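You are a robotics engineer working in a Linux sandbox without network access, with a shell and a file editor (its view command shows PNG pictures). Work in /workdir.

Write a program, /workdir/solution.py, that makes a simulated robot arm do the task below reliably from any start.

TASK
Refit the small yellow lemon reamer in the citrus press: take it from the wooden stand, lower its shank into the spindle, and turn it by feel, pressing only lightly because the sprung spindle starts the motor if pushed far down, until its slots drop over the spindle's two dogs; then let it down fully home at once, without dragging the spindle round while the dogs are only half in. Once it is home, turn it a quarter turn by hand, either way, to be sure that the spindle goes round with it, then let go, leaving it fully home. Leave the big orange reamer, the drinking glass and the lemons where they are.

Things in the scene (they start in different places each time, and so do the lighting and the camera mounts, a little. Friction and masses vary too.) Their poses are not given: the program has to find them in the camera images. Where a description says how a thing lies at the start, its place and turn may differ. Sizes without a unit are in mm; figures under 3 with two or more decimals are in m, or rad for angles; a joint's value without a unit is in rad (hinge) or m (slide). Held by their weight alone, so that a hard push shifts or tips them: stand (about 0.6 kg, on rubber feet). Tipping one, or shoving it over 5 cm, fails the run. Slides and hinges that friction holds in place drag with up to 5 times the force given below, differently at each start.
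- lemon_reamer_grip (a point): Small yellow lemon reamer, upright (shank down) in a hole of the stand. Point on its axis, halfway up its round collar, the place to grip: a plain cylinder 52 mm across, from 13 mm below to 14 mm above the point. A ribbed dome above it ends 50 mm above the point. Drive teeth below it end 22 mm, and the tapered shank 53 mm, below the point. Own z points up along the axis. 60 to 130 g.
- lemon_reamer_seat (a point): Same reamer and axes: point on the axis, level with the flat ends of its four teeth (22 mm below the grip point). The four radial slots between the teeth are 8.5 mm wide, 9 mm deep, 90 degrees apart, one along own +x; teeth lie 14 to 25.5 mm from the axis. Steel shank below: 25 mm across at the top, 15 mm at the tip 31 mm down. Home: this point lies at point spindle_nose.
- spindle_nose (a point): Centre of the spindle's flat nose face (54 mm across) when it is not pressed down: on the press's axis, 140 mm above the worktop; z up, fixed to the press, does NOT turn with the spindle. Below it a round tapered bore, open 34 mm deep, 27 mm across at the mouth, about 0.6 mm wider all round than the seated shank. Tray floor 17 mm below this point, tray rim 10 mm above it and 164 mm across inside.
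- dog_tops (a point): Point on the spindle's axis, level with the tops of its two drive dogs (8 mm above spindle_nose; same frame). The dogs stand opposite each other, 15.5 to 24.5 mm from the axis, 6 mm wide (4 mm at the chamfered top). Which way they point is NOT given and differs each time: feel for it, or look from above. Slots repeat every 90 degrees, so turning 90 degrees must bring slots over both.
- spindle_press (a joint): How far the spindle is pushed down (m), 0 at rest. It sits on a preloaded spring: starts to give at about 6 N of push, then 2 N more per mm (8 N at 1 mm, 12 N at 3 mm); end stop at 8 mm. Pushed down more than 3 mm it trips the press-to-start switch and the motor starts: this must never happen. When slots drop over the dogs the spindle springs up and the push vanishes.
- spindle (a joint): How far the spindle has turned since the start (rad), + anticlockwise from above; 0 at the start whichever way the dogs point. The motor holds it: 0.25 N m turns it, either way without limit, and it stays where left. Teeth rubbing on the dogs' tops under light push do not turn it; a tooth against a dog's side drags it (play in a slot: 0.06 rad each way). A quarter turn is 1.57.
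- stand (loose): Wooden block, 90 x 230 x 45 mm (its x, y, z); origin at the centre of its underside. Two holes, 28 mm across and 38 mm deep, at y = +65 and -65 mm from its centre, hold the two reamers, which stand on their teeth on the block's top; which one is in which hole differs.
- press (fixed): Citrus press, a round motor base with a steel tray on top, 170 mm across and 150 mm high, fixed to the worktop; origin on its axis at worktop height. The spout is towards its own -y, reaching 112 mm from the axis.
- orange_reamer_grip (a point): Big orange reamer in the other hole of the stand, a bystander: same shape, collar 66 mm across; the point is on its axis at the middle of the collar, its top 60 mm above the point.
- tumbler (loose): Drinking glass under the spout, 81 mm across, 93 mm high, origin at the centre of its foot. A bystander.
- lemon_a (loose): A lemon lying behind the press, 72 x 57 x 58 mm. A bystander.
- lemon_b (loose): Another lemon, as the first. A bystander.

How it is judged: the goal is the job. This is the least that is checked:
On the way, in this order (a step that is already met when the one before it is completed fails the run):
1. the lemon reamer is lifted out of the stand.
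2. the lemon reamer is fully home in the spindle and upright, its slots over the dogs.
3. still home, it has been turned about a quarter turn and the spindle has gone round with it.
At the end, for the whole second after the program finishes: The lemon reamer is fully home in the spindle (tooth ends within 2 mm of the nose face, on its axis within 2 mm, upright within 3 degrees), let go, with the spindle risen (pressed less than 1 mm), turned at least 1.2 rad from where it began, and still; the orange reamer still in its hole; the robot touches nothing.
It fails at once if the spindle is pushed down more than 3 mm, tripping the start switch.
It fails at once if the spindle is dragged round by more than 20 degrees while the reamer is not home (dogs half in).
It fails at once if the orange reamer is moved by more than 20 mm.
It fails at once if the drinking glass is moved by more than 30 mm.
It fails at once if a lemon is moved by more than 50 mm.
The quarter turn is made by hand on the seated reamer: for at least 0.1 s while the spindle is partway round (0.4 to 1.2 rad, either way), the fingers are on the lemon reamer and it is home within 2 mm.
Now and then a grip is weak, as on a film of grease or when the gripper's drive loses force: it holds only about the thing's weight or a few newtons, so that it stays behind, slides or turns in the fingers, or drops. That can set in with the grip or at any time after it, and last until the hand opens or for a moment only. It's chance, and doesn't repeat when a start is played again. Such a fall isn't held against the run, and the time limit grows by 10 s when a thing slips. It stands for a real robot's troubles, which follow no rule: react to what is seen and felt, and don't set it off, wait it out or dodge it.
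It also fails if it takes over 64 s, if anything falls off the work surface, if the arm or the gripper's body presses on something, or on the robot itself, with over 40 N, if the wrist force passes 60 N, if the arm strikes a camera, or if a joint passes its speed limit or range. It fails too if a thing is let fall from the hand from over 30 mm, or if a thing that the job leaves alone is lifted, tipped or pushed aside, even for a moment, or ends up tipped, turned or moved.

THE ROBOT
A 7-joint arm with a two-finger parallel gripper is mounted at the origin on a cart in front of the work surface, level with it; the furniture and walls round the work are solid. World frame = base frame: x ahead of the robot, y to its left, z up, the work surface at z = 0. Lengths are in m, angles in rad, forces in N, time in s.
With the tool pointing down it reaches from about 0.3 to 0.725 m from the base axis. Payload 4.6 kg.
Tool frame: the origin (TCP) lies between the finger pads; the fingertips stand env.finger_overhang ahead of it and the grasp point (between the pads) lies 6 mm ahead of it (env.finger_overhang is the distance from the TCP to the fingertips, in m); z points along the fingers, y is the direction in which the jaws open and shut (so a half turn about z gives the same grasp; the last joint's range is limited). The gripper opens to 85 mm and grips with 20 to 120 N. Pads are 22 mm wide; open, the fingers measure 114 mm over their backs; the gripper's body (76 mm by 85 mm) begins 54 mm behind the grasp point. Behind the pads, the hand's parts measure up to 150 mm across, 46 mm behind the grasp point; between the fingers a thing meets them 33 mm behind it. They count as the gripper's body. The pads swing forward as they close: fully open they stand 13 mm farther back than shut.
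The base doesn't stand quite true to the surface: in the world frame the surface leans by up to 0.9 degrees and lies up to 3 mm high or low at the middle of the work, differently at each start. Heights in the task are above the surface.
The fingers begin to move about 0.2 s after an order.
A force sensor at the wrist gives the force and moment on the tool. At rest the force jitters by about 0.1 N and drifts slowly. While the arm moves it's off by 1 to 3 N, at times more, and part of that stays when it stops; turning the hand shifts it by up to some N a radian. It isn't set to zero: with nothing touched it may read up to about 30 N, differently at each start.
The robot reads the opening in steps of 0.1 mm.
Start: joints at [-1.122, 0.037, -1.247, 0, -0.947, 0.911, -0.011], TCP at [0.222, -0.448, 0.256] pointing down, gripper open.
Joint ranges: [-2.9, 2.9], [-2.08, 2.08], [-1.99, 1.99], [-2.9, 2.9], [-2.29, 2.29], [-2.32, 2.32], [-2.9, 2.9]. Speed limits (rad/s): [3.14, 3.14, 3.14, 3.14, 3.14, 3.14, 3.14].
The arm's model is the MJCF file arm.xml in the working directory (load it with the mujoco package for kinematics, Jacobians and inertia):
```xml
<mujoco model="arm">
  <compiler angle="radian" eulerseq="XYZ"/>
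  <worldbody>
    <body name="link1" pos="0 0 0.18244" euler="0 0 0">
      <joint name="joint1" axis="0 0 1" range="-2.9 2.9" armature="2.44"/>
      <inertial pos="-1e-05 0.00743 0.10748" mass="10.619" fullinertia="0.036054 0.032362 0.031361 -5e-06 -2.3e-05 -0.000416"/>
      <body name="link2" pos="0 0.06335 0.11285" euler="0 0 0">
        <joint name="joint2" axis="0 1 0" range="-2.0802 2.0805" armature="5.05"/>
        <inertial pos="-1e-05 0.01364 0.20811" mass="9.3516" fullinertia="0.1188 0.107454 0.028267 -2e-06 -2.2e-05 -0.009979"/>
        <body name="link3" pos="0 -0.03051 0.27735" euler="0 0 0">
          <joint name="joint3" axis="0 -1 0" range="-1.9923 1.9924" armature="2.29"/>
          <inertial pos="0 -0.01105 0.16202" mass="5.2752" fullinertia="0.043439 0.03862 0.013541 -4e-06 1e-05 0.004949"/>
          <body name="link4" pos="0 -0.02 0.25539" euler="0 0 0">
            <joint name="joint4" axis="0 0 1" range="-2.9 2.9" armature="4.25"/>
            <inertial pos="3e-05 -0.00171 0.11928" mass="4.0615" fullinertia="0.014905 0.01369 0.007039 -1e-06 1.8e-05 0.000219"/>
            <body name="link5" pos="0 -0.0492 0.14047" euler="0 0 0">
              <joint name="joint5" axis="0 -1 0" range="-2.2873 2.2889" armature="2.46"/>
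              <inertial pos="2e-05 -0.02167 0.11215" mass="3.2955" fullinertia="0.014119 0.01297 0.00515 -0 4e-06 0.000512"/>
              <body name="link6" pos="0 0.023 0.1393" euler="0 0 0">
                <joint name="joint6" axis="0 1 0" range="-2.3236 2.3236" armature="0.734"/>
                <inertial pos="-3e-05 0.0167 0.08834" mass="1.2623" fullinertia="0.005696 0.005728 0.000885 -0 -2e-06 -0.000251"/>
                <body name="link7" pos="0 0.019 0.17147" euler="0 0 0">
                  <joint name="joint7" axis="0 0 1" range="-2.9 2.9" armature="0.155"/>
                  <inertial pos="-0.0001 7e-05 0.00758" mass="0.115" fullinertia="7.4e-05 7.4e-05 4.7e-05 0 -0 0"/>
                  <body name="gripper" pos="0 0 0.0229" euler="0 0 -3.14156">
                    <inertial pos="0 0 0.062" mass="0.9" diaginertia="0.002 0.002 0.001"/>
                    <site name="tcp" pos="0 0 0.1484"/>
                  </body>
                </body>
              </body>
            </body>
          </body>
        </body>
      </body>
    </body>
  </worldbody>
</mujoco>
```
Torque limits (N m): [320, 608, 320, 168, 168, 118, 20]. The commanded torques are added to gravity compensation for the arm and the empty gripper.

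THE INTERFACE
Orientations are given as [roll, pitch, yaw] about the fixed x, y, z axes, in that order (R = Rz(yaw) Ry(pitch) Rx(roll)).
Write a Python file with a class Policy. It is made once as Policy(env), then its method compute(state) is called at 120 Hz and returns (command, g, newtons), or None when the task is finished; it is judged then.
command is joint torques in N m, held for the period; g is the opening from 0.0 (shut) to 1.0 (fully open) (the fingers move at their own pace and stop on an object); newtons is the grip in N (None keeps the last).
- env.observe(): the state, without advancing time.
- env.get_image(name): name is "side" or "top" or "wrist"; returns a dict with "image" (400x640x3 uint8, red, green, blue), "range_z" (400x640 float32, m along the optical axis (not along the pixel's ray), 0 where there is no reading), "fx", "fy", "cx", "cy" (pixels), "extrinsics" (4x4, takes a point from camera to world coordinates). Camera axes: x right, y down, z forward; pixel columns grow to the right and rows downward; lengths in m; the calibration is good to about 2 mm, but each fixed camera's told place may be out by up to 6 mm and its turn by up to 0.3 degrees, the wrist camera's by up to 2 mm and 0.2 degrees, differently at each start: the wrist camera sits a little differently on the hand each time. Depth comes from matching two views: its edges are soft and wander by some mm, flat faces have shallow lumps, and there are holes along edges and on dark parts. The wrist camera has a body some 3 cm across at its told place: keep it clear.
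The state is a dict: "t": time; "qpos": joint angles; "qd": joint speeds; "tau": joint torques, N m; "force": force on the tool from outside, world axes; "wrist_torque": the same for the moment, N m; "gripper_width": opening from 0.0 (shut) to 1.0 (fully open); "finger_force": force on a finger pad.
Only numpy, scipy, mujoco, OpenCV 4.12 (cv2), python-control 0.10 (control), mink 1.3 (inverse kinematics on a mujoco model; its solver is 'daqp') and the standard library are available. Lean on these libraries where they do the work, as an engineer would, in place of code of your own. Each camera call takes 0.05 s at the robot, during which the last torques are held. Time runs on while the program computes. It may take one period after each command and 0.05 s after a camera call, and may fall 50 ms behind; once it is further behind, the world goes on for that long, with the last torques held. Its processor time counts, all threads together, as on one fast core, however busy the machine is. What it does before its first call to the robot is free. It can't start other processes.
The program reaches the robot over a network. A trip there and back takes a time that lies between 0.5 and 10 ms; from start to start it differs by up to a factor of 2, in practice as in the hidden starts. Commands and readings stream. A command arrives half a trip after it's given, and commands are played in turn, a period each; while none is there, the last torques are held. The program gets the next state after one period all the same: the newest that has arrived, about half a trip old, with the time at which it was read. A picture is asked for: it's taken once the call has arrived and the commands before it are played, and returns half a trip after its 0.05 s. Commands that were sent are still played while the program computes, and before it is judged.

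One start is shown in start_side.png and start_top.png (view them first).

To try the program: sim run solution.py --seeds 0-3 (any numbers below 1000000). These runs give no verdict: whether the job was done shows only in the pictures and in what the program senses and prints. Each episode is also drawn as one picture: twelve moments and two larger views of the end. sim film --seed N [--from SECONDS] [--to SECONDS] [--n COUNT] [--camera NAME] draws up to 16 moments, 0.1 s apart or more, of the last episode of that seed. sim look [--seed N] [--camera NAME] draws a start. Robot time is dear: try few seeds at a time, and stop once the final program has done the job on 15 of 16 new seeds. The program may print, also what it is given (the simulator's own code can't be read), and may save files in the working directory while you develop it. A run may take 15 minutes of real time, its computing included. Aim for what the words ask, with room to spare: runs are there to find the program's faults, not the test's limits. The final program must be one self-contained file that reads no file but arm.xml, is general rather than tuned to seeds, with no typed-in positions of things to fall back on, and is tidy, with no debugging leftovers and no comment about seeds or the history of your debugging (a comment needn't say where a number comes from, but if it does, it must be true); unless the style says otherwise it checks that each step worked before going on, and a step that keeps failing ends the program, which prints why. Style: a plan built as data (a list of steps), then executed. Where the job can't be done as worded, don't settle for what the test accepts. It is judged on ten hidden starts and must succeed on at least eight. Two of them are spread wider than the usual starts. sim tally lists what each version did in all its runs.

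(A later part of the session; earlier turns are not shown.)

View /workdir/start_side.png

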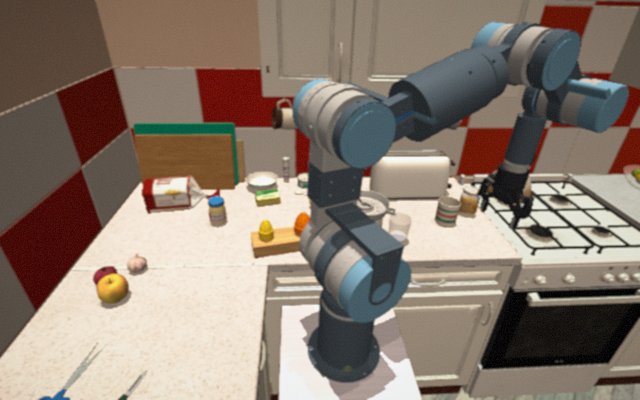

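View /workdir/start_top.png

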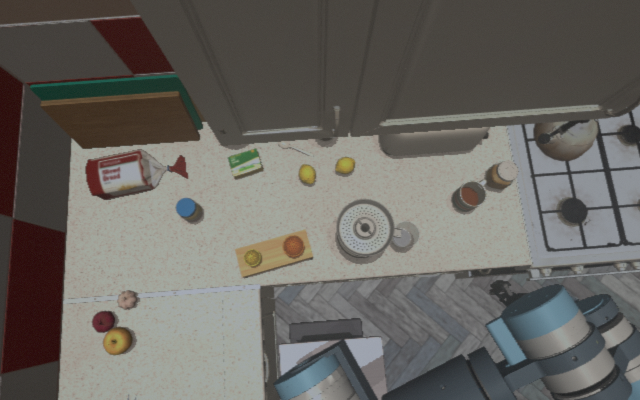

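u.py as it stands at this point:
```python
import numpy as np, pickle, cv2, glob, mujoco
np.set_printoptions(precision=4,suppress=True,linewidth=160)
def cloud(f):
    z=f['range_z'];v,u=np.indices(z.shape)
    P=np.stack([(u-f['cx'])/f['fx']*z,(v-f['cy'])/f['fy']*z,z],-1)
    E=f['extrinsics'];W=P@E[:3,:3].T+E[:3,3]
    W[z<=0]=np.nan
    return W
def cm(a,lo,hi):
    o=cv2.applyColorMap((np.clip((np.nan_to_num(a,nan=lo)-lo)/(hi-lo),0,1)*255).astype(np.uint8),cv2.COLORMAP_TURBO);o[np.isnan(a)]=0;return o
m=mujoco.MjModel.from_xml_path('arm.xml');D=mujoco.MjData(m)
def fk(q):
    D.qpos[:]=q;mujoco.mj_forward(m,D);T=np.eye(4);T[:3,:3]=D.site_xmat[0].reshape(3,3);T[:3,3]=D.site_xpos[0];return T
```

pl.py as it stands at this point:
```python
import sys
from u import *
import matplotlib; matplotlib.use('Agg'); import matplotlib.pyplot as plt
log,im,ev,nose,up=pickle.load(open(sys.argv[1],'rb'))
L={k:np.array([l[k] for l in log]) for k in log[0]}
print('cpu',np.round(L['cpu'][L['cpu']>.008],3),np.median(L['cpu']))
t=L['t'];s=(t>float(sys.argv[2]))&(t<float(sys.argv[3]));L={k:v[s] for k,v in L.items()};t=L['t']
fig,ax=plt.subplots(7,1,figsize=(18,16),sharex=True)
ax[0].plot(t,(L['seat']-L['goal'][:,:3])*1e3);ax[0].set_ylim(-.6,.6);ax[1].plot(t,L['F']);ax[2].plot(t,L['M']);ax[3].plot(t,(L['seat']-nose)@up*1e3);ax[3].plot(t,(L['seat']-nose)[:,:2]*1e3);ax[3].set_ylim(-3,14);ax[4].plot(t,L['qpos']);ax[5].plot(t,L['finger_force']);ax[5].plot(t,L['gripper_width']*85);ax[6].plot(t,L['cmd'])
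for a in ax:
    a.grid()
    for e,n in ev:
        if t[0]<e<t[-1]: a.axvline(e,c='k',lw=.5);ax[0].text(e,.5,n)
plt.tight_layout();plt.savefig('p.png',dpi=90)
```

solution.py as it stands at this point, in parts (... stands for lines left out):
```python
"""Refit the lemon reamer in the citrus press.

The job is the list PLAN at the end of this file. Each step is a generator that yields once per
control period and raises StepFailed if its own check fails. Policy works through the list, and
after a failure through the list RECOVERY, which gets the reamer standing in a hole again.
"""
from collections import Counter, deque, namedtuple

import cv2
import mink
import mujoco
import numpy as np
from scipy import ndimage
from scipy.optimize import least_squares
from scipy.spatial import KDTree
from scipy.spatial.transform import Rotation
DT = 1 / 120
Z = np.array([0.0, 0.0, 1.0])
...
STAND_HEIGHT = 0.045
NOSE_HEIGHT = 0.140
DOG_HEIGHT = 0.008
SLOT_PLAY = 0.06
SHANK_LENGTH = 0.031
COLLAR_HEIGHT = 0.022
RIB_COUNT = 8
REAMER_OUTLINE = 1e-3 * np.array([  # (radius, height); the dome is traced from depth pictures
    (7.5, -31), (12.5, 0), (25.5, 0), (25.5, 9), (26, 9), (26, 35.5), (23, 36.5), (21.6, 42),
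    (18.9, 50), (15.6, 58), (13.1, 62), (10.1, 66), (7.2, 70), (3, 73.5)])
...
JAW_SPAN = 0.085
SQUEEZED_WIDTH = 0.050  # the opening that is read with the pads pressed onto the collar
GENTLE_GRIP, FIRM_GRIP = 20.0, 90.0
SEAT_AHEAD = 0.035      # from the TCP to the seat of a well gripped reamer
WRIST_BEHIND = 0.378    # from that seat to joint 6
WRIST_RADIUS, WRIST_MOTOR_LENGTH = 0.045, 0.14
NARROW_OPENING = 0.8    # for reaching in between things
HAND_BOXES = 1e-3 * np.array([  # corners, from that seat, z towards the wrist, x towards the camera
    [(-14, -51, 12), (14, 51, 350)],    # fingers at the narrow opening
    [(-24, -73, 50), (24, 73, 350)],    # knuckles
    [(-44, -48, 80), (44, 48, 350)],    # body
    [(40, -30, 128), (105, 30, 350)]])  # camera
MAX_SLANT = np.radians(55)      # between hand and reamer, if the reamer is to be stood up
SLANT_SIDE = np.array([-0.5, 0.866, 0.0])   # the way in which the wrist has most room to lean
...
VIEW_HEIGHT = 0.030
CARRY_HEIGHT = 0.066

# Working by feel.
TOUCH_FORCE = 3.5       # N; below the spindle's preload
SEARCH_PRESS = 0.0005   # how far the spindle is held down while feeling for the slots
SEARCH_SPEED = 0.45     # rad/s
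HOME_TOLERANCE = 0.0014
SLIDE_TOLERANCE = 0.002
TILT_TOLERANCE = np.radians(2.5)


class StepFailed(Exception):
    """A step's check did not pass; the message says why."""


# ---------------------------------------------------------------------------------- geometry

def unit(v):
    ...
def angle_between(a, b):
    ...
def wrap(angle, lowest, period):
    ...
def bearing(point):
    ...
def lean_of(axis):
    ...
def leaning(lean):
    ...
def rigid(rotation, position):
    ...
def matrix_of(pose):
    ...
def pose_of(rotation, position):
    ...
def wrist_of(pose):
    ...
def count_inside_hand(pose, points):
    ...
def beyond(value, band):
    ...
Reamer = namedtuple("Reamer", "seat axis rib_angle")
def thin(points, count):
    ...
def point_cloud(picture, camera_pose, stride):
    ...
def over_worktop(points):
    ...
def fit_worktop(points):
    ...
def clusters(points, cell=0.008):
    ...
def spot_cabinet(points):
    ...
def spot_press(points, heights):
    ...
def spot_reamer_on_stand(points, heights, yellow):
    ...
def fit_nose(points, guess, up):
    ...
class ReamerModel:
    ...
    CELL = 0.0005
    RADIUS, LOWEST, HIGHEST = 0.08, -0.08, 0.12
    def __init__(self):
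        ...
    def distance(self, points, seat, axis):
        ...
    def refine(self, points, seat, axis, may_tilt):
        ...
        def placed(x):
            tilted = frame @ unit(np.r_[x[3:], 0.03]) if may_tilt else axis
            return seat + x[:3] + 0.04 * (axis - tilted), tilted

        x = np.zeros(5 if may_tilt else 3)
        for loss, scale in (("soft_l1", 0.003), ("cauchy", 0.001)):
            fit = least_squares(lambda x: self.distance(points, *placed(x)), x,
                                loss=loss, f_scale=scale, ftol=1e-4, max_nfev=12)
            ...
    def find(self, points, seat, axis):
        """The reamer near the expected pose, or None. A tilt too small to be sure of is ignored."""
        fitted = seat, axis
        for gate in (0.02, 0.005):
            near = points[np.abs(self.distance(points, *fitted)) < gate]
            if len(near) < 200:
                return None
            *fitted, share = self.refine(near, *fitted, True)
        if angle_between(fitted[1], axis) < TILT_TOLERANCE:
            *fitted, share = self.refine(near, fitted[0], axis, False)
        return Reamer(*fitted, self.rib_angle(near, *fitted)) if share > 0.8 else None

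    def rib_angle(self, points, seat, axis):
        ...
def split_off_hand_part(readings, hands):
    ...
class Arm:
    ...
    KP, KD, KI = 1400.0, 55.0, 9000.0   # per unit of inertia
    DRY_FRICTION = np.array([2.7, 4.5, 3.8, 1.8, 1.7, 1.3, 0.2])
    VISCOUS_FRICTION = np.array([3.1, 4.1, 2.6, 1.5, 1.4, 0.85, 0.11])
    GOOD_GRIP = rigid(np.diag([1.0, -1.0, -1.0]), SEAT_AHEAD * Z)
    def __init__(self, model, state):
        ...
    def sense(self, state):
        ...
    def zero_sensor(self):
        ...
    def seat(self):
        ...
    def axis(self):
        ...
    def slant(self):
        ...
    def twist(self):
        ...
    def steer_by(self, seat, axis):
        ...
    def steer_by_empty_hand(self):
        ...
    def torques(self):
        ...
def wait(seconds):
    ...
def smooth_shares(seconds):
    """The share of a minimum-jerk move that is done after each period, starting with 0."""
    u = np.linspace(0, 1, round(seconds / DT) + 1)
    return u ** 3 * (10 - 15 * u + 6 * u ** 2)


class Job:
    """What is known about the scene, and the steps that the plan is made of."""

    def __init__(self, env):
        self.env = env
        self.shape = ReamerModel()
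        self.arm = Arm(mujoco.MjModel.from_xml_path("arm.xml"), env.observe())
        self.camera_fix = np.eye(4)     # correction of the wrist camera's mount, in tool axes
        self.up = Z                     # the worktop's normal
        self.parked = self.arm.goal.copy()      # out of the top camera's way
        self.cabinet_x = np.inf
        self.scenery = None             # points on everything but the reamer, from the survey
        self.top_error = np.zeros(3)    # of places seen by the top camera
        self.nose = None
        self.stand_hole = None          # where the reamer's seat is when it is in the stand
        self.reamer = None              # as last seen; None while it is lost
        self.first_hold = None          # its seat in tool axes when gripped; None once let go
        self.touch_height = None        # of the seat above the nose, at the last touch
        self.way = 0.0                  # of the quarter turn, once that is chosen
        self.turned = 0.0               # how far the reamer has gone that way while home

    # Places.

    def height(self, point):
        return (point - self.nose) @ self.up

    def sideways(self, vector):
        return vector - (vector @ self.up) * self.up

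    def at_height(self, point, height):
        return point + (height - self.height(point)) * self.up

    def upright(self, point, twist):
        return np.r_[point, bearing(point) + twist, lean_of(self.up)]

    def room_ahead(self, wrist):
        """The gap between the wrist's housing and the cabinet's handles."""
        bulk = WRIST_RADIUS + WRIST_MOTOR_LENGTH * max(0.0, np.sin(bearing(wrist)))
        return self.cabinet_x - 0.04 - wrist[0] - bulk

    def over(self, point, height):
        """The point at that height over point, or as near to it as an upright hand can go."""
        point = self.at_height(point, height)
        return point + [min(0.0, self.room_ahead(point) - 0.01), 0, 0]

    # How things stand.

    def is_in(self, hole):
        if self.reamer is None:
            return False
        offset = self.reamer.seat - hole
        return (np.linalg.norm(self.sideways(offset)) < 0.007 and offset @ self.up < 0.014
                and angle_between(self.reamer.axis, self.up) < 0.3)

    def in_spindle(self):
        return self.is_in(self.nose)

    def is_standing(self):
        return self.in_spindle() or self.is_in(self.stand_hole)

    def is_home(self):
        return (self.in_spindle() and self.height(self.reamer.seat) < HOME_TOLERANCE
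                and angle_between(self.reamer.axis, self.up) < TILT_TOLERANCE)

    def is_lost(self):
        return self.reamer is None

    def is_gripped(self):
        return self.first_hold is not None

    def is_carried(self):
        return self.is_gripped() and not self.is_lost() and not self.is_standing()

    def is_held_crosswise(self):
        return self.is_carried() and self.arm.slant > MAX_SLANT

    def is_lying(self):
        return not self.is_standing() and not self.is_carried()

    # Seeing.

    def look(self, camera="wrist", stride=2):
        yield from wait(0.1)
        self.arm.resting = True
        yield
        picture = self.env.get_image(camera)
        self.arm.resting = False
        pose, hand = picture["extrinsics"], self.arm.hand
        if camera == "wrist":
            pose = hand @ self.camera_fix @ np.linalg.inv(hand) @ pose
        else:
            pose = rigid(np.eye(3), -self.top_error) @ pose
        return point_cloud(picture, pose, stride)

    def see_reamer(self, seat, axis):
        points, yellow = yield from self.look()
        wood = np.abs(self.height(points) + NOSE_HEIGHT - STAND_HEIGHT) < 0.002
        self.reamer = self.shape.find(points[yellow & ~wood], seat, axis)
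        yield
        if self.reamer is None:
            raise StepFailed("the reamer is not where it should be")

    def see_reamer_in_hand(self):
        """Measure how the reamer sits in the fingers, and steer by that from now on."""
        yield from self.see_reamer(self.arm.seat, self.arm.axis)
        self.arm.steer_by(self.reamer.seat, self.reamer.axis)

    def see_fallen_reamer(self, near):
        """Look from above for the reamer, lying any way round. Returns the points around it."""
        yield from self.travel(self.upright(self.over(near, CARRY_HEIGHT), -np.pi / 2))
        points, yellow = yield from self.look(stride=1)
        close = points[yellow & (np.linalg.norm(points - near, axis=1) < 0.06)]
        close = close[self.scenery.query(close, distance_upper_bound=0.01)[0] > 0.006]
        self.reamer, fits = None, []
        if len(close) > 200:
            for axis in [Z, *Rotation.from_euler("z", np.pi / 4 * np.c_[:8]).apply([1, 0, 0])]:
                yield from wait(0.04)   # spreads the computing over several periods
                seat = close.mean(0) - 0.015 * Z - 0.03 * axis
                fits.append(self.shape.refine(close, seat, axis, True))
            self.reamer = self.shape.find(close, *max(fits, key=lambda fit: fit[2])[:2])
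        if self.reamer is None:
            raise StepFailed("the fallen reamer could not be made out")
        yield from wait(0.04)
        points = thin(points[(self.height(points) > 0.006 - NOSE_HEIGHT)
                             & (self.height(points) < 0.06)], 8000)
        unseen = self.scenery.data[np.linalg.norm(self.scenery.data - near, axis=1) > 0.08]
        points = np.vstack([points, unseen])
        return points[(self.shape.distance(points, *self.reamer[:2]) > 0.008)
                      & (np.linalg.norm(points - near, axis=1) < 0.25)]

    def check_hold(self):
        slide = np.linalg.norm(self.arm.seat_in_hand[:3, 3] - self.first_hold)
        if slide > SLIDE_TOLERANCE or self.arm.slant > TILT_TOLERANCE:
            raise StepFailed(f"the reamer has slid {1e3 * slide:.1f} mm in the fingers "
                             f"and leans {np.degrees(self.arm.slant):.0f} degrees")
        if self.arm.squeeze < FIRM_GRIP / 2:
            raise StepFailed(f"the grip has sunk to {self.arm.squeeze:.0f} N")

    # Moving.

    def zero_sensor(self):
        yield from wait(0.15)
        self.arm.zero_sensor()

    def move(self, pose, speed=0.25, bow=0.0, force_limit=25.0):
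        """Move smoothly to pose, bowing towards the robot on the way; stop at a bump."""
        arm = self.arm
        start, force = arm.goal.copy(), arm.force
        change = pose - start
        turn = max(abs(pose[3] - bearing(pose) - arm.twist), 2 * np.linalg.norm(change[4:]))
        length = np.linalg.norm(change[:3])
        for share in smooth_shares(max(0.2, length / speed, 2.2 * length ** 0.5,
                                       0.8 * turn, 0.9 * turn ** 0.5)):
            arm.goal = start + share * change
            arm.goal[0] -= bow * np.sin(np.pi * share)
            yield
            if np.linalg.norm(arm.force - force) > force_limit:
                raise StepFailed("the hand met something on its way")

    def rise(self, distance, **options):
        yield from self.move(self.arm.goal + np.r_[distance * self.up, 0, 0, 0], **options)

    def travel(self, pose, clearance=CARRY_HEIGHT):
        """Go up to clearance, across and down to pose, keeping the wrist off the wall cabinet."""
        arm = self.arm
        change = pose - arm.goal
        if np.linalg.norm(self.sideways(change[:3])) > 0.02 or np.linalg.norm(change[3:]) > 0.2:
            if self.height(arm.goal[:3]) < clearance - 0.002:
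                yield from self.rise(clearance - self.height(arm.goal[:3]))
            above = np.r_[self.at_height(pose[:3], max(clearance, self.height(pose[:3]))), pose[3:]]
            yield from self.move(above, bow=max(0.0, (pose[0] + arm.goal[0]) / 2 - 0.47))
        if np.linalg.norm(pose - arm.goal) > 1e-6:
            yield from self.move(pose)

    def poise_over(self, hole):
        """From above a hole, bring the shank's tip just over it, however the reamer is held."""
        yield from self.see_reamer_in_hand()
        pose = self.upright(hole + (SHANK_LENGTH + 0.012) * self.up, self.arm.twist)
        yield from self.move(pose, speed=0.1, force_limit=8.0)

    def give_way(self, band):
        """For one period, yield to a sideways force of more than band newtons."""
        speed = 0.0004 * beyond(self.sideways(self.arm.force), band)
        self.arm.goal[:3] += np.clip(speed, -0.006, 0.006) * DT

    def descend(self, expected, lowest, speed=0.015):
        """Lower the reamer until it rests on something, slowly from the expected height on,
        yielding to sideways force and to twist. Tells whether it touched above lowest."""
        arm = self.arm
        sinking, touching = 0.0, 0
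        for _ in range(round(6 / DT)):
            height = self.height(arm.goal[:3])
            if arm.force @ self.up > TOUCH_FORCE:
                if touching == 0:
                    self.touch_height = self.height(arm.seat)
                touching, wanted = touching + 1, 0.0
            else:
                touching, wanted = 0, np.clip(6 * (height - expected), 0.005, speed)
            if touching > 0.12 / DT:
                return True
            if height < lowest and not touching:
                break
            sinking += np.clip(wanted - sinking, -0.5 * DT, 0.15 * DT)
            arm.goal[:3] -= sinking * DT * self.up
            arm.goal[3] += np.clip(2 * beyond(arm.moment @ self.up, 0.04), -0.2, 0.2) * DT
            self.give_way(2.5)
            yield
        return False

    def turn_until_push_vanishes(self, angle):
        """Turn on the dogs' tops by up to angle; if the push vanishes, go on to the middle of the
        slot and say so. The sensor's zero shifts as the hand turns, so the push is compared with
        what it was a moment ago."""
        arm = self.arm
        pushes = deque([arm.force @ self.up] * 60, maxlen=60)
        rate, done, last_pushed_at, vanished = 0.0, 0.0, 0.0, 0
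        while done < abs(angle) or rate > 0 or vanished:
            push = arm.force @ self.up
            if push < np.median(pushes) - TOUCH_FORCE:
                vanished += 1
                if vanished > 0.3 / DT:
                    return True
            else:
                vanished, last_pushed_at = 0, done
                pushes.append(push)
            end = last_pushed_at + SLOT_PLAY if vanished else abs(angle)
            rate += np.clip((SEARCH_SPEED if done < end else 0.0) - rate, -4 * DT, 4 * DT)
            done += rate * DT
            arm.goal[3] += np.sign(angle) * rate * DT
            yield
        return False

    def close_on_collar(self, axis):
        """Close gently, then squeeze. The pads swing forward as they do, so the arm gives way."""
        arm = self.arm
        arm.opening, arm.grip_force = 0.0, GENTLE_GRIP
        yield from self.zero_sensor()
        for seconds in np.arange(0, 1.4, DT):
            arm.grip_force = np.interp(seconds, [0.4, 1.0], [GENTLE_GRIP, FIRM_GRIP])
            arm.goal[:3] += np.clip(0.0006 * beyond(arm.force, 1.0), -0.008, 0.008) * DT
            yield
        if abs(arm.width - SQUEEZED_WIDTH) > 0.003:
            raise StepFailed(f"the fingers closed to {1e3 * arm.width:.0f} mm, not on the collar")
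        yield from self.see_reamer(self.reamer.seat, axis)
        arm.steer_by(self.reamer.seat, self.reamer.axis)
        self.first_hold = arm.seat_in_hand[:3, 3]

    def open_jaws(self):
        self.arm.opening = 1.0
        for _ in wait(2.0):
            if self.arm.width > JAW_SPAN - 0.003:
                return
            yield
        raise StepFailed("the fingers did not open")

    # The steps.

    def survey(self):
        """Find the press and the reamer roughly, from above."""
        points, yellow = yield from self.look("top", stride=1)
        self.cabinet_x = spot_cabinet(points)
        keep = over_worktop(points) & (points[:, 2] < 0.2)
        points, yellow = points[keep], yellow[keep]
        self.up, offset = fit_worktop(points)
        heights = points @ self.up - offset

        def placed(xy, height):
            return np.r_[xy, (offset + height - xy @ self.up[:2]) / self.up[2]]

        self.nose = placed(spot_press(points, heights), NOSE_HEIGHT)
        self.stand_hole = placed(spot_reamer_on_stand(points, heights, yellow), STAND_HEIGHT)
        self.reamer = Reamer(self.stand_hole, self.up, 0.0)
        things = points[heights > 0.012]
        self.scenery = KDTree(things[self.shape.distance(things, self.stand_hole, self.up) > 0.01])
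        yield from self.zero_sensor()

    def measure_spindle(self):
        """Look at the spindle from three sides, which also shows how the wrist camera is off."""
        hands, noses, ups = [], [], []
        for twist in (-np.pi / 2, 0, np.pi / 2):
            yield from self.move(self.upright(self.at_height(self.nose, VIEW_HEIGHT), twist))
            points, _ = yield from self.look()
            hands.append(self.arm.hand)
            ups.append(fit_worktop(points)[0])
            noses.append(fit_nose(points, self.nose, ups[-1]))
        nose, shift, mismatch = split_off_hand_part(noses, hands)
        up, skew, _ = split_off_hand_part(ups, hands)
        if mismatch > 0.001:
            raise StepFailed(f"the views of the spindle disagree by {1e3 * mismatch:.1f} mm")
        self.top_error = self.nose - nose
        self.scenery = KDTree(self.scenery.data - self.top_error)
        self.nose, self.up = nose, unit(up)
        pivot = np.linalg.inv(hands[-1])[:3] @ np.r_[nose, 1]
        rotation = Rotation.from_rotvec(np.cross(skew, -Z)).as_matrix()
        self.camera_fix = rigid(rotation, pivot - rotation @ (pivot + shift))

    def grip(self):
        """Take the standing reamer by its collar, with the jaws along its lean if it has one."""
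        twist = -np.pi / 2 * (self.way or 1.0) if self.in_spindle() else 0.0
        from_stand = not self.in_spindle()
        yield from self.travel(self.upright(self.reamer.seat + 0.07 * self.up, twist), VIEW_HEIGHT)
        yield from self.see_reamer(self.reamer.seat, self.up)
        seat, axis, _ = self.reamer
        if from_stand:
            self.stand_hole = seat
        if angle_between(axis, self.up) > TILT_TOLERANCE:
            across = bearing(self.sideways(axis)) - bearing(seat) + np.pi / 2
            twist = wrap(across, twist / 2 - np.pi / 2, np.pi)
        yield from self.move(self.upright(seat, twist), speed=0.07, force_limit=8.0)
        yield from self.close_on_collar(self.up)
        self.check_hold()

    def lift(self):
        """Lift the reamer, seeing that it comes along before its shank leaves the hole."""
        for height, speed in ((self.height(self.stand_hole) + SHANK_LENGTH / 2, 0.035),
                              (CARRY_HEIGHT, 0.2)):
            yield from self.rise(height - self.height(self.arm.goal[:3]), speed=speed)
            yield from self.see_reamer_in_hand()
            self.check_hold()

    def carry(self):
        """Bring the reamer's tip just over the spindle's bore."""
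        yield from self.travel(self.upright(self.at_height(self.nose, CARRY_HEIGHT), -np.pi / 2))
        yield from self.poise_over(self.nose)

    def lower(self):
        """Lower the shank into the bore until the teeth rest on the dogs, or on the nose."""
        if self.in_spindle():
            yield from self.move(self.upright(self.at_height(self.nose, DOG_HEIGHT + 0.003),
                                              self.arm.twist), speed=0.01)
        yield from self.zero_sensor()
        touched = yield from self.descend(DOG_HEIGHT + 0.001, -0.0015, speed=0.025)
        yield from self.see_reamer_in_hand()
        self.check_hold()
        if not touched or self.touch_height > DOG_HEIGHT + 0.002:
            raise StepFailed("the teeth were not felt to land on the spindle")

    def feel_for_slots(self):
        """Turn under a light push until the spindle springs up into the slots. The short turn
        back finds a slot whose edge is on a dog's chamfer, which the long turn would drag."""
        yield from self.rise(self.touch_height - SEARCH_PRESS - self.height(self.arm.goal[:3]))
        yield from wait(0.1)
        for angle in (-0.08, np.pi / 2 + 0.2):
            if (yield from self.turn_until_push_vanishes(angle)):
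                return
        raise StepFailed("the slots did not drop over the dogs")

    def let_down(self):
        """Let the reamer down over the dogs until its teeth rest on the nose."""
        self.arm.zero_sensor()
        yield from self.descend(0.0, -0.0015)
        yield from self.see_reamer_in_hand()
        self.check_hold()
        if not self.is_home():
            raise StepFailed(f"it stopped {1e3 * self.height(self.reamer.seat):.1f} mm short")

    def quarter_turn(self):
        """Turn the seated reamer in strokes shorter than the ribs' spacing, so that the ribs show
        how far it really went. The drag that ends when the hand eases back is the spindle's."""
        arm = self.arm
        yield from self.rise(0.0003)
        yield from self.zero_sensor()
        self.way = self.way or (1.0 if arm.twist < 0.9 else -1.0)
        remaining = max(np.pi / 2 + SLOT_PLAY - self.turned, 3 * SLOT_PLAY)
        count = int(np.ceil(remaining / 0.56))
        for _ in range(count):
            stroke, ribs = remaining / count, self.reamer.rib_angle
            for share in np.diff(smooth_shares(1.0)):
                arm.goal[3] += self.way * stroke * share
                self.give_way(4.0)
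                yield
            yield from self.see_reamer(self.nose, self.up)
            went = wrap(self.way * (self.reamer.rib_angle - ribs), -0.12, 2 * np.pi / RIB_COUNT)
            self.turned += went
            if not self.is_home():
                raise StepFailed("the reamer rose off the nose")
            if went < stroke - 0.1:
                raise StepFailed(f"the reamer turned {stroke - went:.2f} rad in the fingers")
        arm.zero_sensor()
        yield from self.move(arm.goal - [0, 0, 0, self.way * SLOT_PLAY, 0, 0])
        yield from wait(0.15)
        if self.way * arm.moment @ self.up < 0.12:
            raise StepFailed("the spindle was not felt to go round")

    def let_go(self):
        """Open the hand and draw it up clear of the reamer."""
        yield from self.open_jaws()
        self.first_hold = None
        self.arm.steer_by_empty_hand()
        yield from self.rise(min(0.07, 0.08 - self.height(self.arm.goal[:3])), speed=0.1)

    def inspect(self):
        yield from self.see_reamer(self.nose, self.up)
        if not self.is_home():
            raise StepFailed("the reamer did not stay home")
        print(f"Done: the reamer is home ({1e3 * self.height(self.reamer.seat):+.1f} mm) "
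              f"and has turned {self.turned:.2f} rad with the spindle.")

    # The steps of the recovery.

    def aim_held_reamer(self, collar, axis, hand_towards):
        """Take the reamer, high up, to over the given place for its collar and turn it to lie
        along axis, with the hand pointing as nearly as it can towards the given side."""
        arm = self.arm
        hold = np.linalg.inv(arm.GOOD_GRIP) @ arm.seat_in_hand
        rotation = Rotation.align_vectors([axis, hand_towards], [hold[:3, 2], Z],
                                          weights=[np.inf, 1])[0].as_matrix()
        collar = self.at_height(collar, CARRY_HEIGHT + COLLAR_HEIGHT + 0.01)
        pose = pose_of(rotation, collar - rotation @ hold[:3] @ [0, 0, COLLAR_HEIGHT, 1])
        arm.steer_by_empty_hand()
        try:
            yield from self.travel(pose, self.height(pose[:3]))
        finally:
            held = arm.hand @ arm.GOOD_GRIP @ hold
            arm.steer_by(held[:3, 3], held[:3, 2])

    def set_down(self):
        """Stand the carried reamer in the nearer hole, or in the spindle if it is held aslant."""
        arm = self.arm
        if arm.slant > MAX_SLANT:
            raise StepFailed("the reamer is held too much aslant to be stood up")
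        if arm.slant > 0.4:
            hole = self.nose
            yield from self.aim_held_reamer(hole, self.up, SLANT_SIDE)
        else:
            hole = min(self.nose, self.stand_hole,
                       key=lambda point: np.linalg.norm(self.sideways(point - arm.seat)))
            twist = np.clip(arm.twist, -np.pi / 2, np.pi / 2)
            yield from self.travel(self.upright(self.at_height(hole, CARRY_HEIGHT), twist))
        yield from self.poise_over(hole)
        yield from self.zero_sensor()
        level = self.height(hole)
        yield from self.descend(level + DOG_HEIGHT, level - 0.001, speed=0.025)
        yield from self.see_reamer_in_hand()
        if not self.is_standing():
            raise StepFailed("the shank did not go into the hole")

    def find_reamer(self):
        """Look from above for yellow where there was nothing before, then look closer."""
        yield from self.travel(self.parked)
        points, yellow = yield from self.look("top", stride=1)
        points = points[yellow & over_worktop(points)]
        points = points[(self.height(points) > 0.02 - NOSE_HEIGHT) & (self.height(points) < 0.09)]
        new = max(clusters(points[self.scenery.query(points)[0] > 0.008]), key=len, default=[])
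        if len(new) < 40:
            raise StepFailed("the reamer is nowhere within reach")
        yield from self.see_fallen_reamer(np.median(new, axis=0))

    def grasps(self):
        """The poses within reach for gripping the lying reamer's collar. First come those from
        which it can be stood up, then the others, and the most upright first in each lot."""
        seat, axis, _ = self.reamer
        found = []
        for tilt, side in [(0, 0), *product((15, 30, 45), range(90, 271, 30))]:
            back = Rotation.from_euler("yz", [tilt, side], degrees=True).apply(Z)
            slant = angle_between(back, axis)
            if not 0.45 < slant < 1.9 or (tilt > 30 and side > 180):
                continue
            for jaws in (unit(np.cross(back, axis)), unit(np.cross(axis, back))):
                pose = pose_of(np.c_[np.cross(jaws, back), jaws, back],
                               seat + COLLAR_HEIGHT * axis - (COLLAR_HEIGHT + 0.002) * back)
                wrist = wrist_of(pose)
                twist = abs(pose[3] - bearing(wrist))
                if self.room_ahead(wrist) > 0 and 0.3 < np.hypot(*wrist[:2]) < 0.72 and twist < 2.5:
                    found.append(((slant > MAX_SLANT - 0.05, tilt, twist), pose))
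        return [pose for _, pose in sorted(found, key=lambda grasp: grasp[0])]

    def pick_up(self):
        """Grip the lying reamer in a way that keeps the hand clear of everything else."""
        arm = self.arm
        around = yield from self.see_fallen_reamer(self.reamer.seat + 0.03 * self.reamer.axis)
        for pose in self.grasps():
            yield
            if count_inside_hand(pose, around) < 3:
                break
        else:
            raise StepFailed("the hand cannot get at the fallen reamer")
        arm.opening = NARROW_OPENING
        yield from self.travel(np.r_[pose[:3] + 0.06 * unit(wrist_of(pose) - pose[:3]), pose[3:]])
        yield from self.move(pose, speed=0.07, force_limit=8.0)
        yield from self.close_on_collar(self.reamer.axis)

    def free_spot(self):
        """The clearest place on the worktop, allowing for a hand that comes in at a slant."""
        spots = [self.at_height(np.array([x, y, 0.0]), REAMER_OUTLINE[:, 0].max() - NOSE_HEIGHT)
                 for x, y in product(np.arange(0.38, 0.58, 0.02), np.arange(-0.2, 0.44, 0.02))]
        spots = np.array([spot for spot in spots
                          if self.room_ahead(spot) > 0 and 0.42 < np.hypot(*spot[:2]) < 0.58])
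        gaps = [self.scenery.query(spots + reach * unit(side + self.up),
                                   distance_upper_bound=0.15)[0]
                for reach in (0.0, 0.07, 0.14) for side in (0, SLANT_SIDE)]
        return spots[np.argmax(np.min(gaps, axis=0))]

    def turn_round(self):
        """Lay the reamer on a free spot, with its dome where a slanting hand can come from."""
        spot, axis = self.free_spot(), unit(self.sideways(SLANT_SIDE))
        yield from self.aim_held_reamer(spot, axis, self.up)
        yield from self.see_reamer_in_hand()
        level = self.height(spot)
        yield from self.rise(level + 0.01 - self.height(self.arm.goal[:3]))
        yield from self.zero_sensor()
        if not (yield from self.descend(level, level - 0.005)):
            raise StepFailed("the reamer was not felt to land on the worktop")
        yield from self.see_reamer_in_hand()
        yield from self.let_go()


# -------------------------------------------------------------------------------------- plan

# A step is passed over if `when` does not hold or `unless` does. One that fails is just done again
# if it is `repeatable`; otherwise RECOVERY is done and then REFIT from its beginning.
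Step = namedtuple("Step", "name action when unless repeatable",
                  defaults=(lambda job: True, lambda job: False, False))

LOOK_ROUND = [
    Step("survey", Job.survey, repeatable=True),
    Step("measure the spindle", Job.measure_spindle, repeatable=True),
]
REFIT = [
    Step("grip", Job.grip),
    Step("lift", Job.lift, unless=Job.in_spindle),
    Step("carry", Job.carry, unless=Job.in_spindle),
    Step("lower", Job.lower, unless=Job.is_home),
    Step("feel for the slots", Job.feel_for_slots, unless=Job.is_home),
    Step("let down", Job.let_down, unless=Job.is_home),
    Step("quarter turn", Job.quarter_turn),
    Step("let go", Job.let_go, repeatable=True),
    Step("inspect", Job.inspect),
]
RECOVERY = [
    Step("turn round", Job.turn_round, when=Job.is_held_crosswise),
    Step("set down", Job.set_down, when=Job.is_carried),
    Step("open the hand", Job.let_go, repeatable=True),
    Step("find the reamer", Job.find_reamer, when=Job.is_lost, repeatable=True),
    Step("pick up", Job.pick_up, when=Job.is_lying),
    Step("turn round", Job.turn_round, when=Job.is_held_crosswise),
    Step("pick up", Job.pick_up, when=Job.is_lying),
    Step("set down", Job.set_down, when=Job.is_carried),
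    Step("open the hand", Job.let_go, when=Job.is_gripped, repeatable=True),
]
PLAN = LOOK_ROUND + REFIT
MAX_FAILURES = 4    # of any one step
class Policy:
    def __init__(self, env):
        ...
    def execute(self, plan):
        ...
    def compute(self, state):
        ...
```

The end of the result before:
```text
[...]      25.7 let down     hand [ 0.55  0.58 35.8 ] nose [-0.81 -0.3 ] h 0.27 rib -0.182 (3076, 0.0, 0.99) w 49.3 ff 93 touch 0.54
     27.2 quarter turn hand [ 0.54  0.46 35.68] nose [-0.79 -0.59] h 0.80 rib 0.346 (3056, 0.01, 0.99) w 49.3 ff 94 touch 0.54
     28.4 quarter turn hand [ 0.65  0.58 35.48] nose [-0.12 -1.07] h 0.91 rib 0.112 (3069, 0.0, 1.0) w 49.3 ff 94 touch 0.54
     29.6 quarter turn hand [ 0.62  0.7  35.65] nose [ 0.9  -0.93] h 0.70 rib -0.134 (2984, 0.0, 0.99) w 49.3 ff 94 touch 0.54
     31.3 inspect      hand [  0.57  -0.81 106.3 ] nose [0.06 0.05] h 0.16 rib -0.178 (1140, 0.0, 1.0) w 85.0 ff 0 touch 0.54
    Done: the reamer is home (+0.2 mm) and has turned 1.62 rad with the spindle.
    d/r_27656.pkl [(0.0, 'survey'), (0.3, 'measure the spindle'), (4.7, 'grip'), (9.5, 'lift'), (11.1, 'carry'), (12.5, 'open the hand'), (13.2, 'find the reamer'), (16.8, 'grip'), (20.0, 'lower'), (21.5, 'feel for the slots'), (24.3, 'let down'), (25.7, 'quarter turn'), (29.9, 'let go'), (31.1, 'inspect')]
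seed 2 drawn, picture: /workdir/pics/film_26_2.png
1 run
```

```bash
cd /workdir; sed -i 's/^from collections import Counter, deque, namedtuple/&\nfrom itertools import product/; s/loss=loss, f_scale=scale, ftol=1e-4, max_nfev=12)/loss=loss, f_scale=scale, x_scale=0.003, ftol=1e-4, max_nfev=12)/' solution.py
cat > a4.py <<'E'
from u import *
import solution as S, time
M=S.ReamerModel()
for N in (500,1500):
  S.thin=lambda p,c:p[::max(1,len(p)//N)]
  A=[];B=[];t0=time.time()
  for fn in glob.glob('d/r_*'):
    log,im,ev,nose,up=pickle.load(open(fn,'rb'))
    for f in im[4:]:
        if f['name']!='wrist' or f['step']=='find the reamer':continue
        w=[l for l in log if l['t']<=f['t']][-1]['gripper_width']
        T=fk(f['q'])@S.Arm.GOOD_GRIP;P,y=S.point_cloud(f,np.linalg.inv(T)@f['extrinsics'],2);z=-.07 if w>.9 else 0
        P=P[y&(P[:,2]>z+.004)];fit=(z*S.Z,S.Z)
        try:
          for g in(.02,.005):
            near=P[abs(M.distance(P,*fit))<g];assert len(near)>300;fit=M.refine(near,*fit,True)[:2]
        except AssertionError: continue
        if '27656' in fn and f['t']>13:
            if N==1500: print(f['t'],f['step'],fit[0]*1e3,np.degrees(fit[1][:2]))
        else: (B if z else A).append(np.degrees(fit[1][:2]))
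  for X in(A,B): print(N,len(X),np.mean(X,0),np.std(X,0),np.abs(X).max(0))
E
python a4.py; python pl.py d/r_27656.pkl 18 31
```

View /workdir/p.png

```text
500 55 [ 1.3766 -0.1167] [5.718  1.7555] [43.3838 12.9418]
500 16 [0.6464 0.0411] [0.2798 0.1669] [1.2562 0.4728]
17.2333 grip [ -1.492    0.3891 -70.0221] [ 3.7824 -9.6787]
19.9583 grip [-1.2468  0.8604 -0.6207] [ 0.3842 -1.7704]
21.4583 lower [-1.3916  0.9245 -0.6188] [ 0.5801 -1.884 ]
25.6417 let down [-1.2195  0.6808 -0.6311] [ 0.2508 -1.5628]
27.1667 quarter turn [-1.1911  0.8298 -0.6583] [ 0.2589 -1.743 ]
28.3333 quarter turn [-1.3766  0.8994 -0.6153] [ 0.5613 -1.7848]
29.5 quarter turn [-1.4814  0.9319 -0.7022] [ 0.8198 -1.8232]
31.2 inspect [ -1.3865   0.8095 -71.2963] [ 0.6132 -0.0803]
1500 55 [ 1.3612 -0.1256] [5.7194 1.748 ] [43.3838 12.9418]
1500 16 [0.6745 0.0463] [0.233  0.1608] [1.1261 0.4305]
cpu [0.037 0.02  0.022 0.021 0.023 0.025 0.025 0.023 0.039 0.031 0.034 0.01  0.014 0.016 0.015 0.017 0.016 0.01  0.017 0.035 0.021 0.019 0.017 0.022 0.023 0.022
 0.021 0.02 ] 0.0
```

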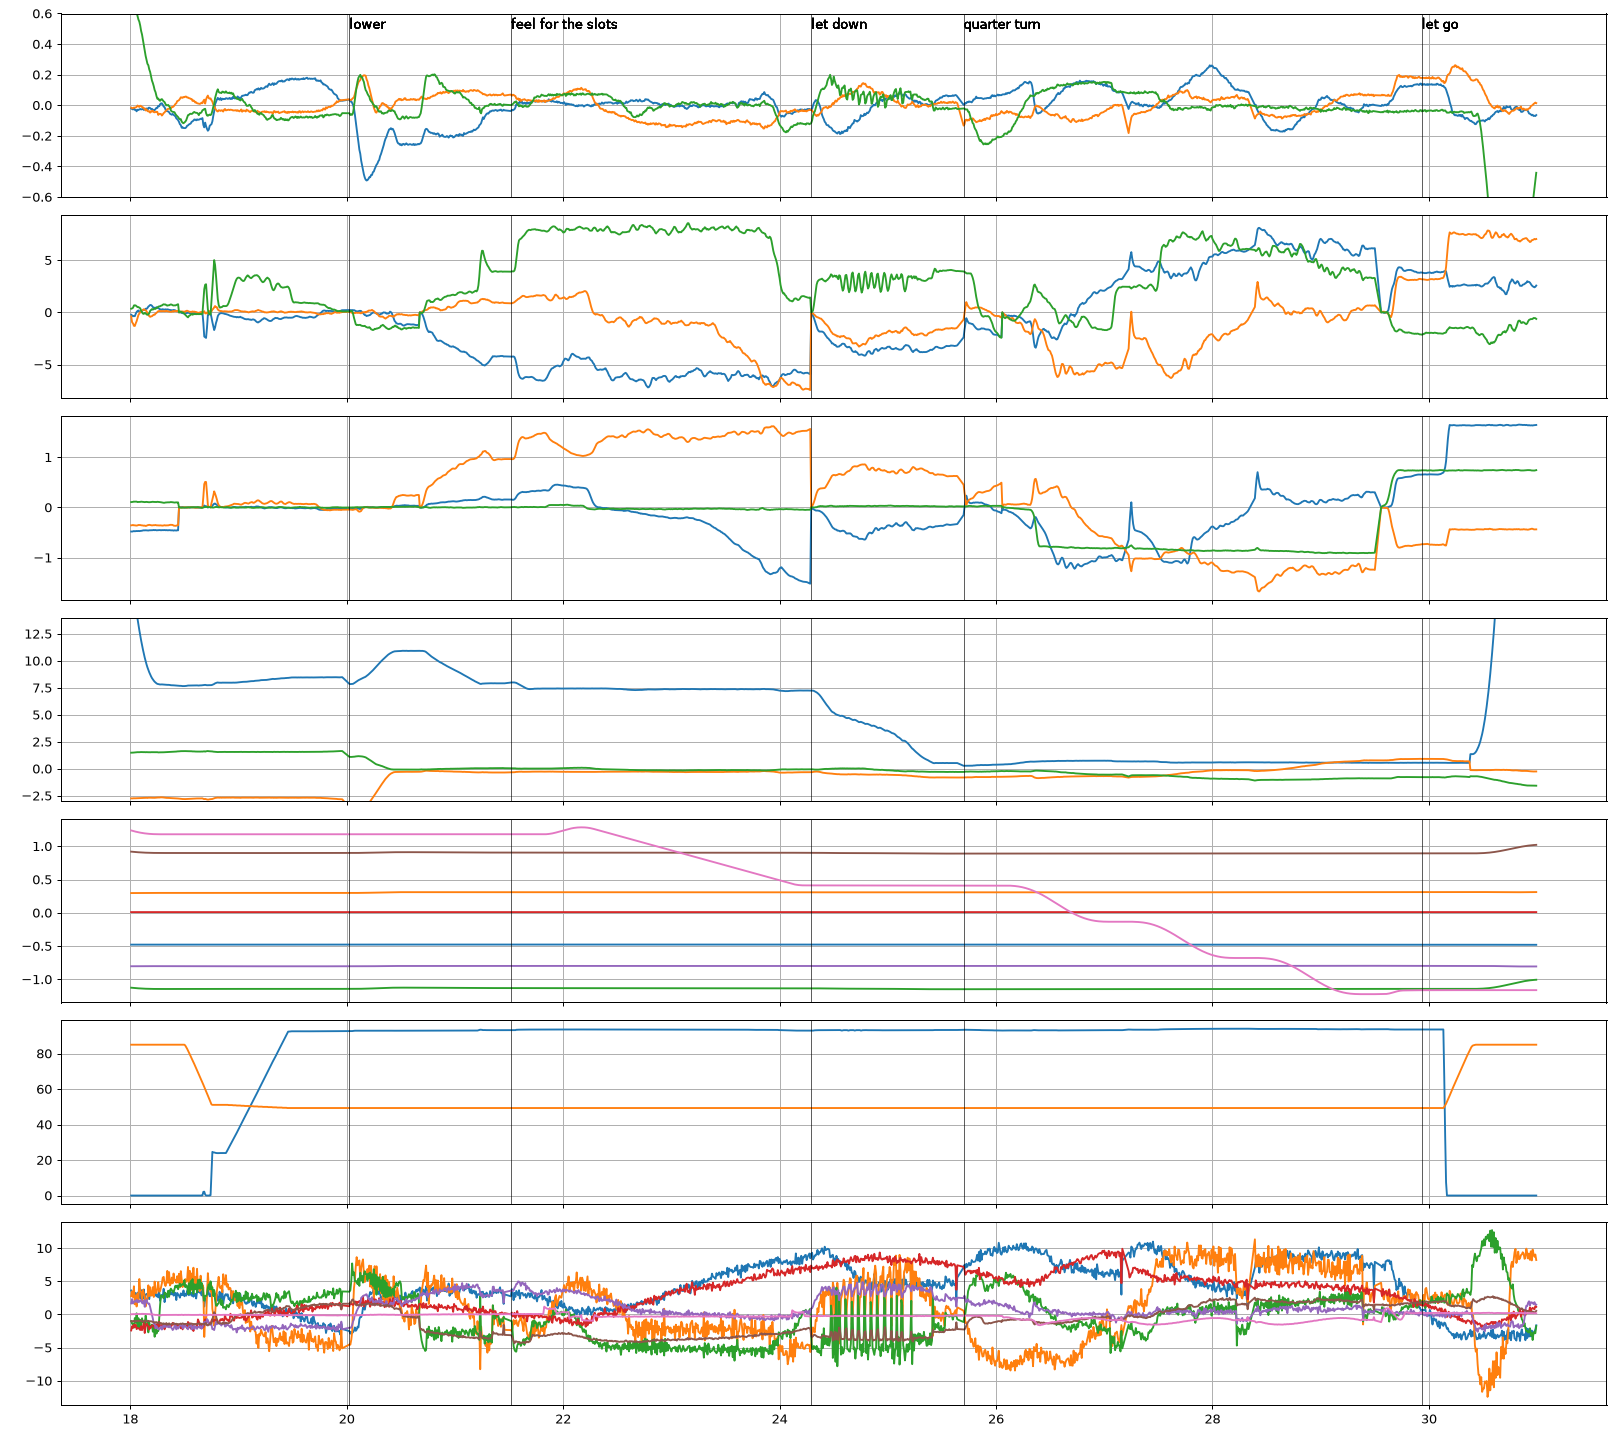

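```bash
cd /workdir; grep -n "product$\|x_scale=0.003" solution.py; cat > ed.py <<'E'
s=open('solution.py').read()
def rep(a,b):
    global s
    assert s.count(a)==1,(a,s.count(a));s=s.replace(a,b)
def between(a,b,new):
    global s
    i=s.index(a);j=s.index(b,i) if b else len(s);s=s[:i]+new+s[j:]
def save(): open('solution.py','w').write(s)
E
python - <<'E'
from ed import *
rep("TILT_TOLERANCE = np.radians(2.5)\n","TILT_TOLERANCE = np.radians(2.5)\nSLANT_TOLERANCE = np.radians(4.0)\nTILT_NOISE = np.radians(1.3)\n")
rep("angle_between(fitted[1], axis) < TILT_TOLERANCE","angle_between(fitted[1], axis) < TILT_NOISE")
rep("self.arm.slant > TILT_TOLERANCE","self.arm.slant > SLANT_TOLERANCE")
rep('''        twist = -np.pi / 2 * (self.way or 1.0) if self.in_spindle() else 0.0
        from_stand = not self.in_spindle()
''','''        from_stand = not self.in_spindle()
        twist = 0.0 if from_stand else -np.pi / 2 * (self.way or 1.0)
''')
rep('''            self.stand_hole = seat
''','''            self.stand_hole = seat
        else:
            seat = self.at_height(self.nose, self.height(seat))
''')
rep('''np.sign(angle) * rate * DT
''','''np.sign(angle) * rate * DT
            self.give_way(4.0)
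''')
save()
E
cat solution.py devtail.py inj_drop.py > dev.py; echo "DROPS={29463:('carry',.65),27656:('carry',.95)}" >> dev.py; sim run dev.py --seeds 0; sim run dev.py --seeds 2
```

```text
8:from itertools import product
269:                                loss=loss, f_scale=scale, x_scale=0.003, ftol=1e-4, max_nfev=12)
seed 0: ran (64.26 s, 0.45 s of it while the program computed)
  peaks (forces smoothed over 0.04 s; joint_speed as a share of its limit): {'wrist_N': 6.57, 'joint_speed': 0.74}
  printed:
      7.5 grip         hand [  1.08  -5.28 108.13] nose [-73.35 460.53] h -94.43 rib 0.334 (1118, 0.0, 0.99) w 85.0 ff 0 touch None
     10.3 grip         hand [-0.14 -0.06 35.88] nose [-73.37 460.47] h -94.43 rib 0.325 (3066, 0.0, 1.0) w 49.2 ff 93 touch None
     10.9 lift         hand [-0.16  0.02 35.86] nose [-73.36 460.4 ] h -78.97 rib 0.325 (3010, 0.38, 1.0) w 49.2 ff 93 touch None
     11.9 lift         hand [-0.12 -0.   35.81] nose [-73.43 460.45] h 66.06 rib 0.326 (2975, 0.35, 0.99) w 49.2 ff 93 touch None
    Step 'carry' failed at 14.0 s: the reamer is not where it should be.
     25.5 pick up      hand [21.04  0.02 11.98] nose [-71.43 213.97] h -114.39 rib 0.107 (2124, 0.17, 0.97) w 49.2 ff 93 touch None
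     28.4 turn round   hand [21.02  0.04 12.02] nose [-118.84  135.27] h 97.97 rib 0.199 (2658, 0.29, 0.96) w 49.2 ff 93 touch None
     30.8 turn round   hand [21.11  0.09 11.95] nose [-118.79  135.14] h -114.07 rib 0.211 (2108, 0.26, 0.97) w 49.2 ff 93 touch -114.14
     38.8 pick up      hand [15.65  0.12 25.17] nose [-119.38  134.9 ] h -114.84 rib 0.188 (2625, 0.4, 0.99) w 49.3 ff 93 touch -114.14
     42.6 set down     hand [15.78 -0.05 25.18] nose [-0.15  0.06] h 75.85 rib -0.263 (3404, 0.26, 0.99) w 49.3 ff 93 touch -114.14
     45.4 set down     hand [15.43  0.06 24.95] nose [ 0.14 -0.03] h 7.49 rib -0.267 (3437, 0.07, 0.98) w 49.3 ff 93 touch 7.08
     49.9 grip         hand [  0.4   -0.29 104.31] nose [ 0.29 -0.52] h 8.21 rib -0.250 (1145, 0.22, 1.0) w 85.0 ff 0 touch 7.08
     52.6 grip         hand [ 0.41  0.06 35.78] nose [-0.3  -0.31] h 8.18 rib -0.264 (3006, 0.0, 0.99) w 49.2 ff 93 touch 7.08
     53.9 lower        hand [ 0.44  0.06 35.77] nose [ 0.01 -0.03] h 8.05 rib -0.268 (2973, 0.11, 1.0) w 49.2 ff 93 touch 8.03
     57.2 let down     hand [ 0.33  0.04 35.71] nose [-0.03  0.05] h 0.18 rib 0.288 (3025, 0.0, 1.0) w 49.2 ff 93 touch 0.14
     58.7 quarter turn hand [ 0.33  0.05 35.7 ] nose [0.1  0.11] h 0.48 rib 0.043 (3011, 0.0, 0.99) w 49.2 ff 93 touch 0.14
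     59.9 quarter turn hand [ 0.34  0.02 35.74] nose [-0.02  0.11] h 0.39 rib -0.203 (2983, 0.0, 0.99) w 49.2 ff 93 touch 0.14
     61.0 quarter turn hand [ 0.38 -0.02 35.82] nose [-0.07  0.17] h 0.27 rib 0.342 (3023, 0.0, 0.99) w 49.2 ff 93 touch 0.14
    d/r_29463.pkl [(0.0, 'survey'), (0.3, 'measure the spindle'), (5.0, 'grip'), (10.3, 'lift'), (11.9, 'carry'), (14.0, 'open the hand'), (14.7, 'find the reamer'), (19.1, 'pick up'), (25.5, 'turn round'), (32.0, 'pick up'), (38.8, 'set down'), (45.4, 'open the hand'), (46.5, 'grip'), (52.6, 'lower'), (53.9, 'feel for the slots'), (56.2, 'let down'), (57.2, 'quarter turn'), (61.4, 'let go')]
seed 0 drawn, picture: /workdir/pics/film_27_0.png
1 run
seed 2: ran (32.17 s, 0.19 s of it while the program computed)
  peaks (forces smoothed over 0.04 s; joint_speed as a share of its limit): {'wrist_N': 7.4, 'joint_speed': 0.77}
  printed:
      6.7 grip         hand [ -2.22   2.42 105.67] nose [-30.92 293.79] h -94.63 rib -0.374 (1178, 0.25, 0.99) w 85.0 ff 0 touch None
      9.5 grip         hand [-0.06  0.12 35.81] nose [-30.87 293.65] h -94.63 rib -0.369 (3042, 0.0, 1.0) w 49.3 ff 93 touch None
     10.1 lift         hand [-0.02  0.13 35.83] nose [-30.99 293.65] h -79.22 rib -0.359 (2997, 0.15, 1.0) w 49.3 ff 93 touch None
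     11.1 lift         hand [ 0.08  0.07 35.77] nose [-31.09 293.76] h 66.15 rib -0.374 (2986, 0.26, 0.99) w 49.3 ff 93 touch None
    Step 'carry' failed at 12.5 s: the reamer is not where it should be.
     17.3 grip         hand [  0.13  -0.38 105.11] nose [-2.64  1.66] h 7.77 rib -0.156 (1140, 0.0, 1.0) w 85.0 ff 0 touch None
     20.0 grip         hand [-0.59  0.26 35.57] nose [-0.29  0.65] h 8.01 rib -0.164 (3052, 0.0, 0.99) w 49.3 ff 93 touch None
     21.4 lower        hand [-0.66  0.23 35.51] nose [0.05 0.03] h 7.89 rib -0.167 (3033, 0.0, 0.99) w 49.3 ff 93 touch 7.84
     25.1 let down     hand [-0.68  0.23 35.56] nose [0.01 0.09] h -0.03 rib -0.200 (3070, 0.02, 1.0) w 49.3 ff 93 touch 0.02
     26.6 quarter turn hand [-0.64  0.27 35.52] nose [-0.14  0.01] h 0.21 rib 0.337 (3073, 0.0, 0.99) w 49.3 ff 93 touch 0.02
     27.8 quarter turn hand [-0.64  0.15 35.57] nose [-0.13  0.03] h 0.23 rib 0.093 (3089, 0.0, 1.0) w 49.3 ff 93 touch 0.02
     29.0 quarter turn hand [-0.71  0.18 35.57] nose [-0.2  -0.14] h 0.20 rib -0.146 (3081, 0.0, 0.99) w 49.3 ff 94 touch 0.02
     30.7 inspect      hand [ -0.53  -0.31 105.62] nose [-0.38  0.38] h 0.20 rib -0.194 (1145, 0.0, 1.0) w 85.0 ff 0 touch 0.02
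    Done: the reamer is home (+0.2 mm) and has turned 1.63 rad with the spindle.
    d/r_27656.pkl [(0.0, 'survey'), (0.3, 'measure the spindle'), (4.7, 'grip'), (9.5, 'lift'), (11.1, 'carry'), (12.5, 'open the hand'), (13.2, 'find the reamer'), (16.8, 'grip'), (20.0, 'lower'), (21.4, 'feel for the slots'), (24.1, 'let down'), (25.1, 'quarter turn'), (29.4, 'let go'), (30.5, 'inspect')]
seed 2 drawn, picture: /workdir/pics/film_28_2.png
1 run
```

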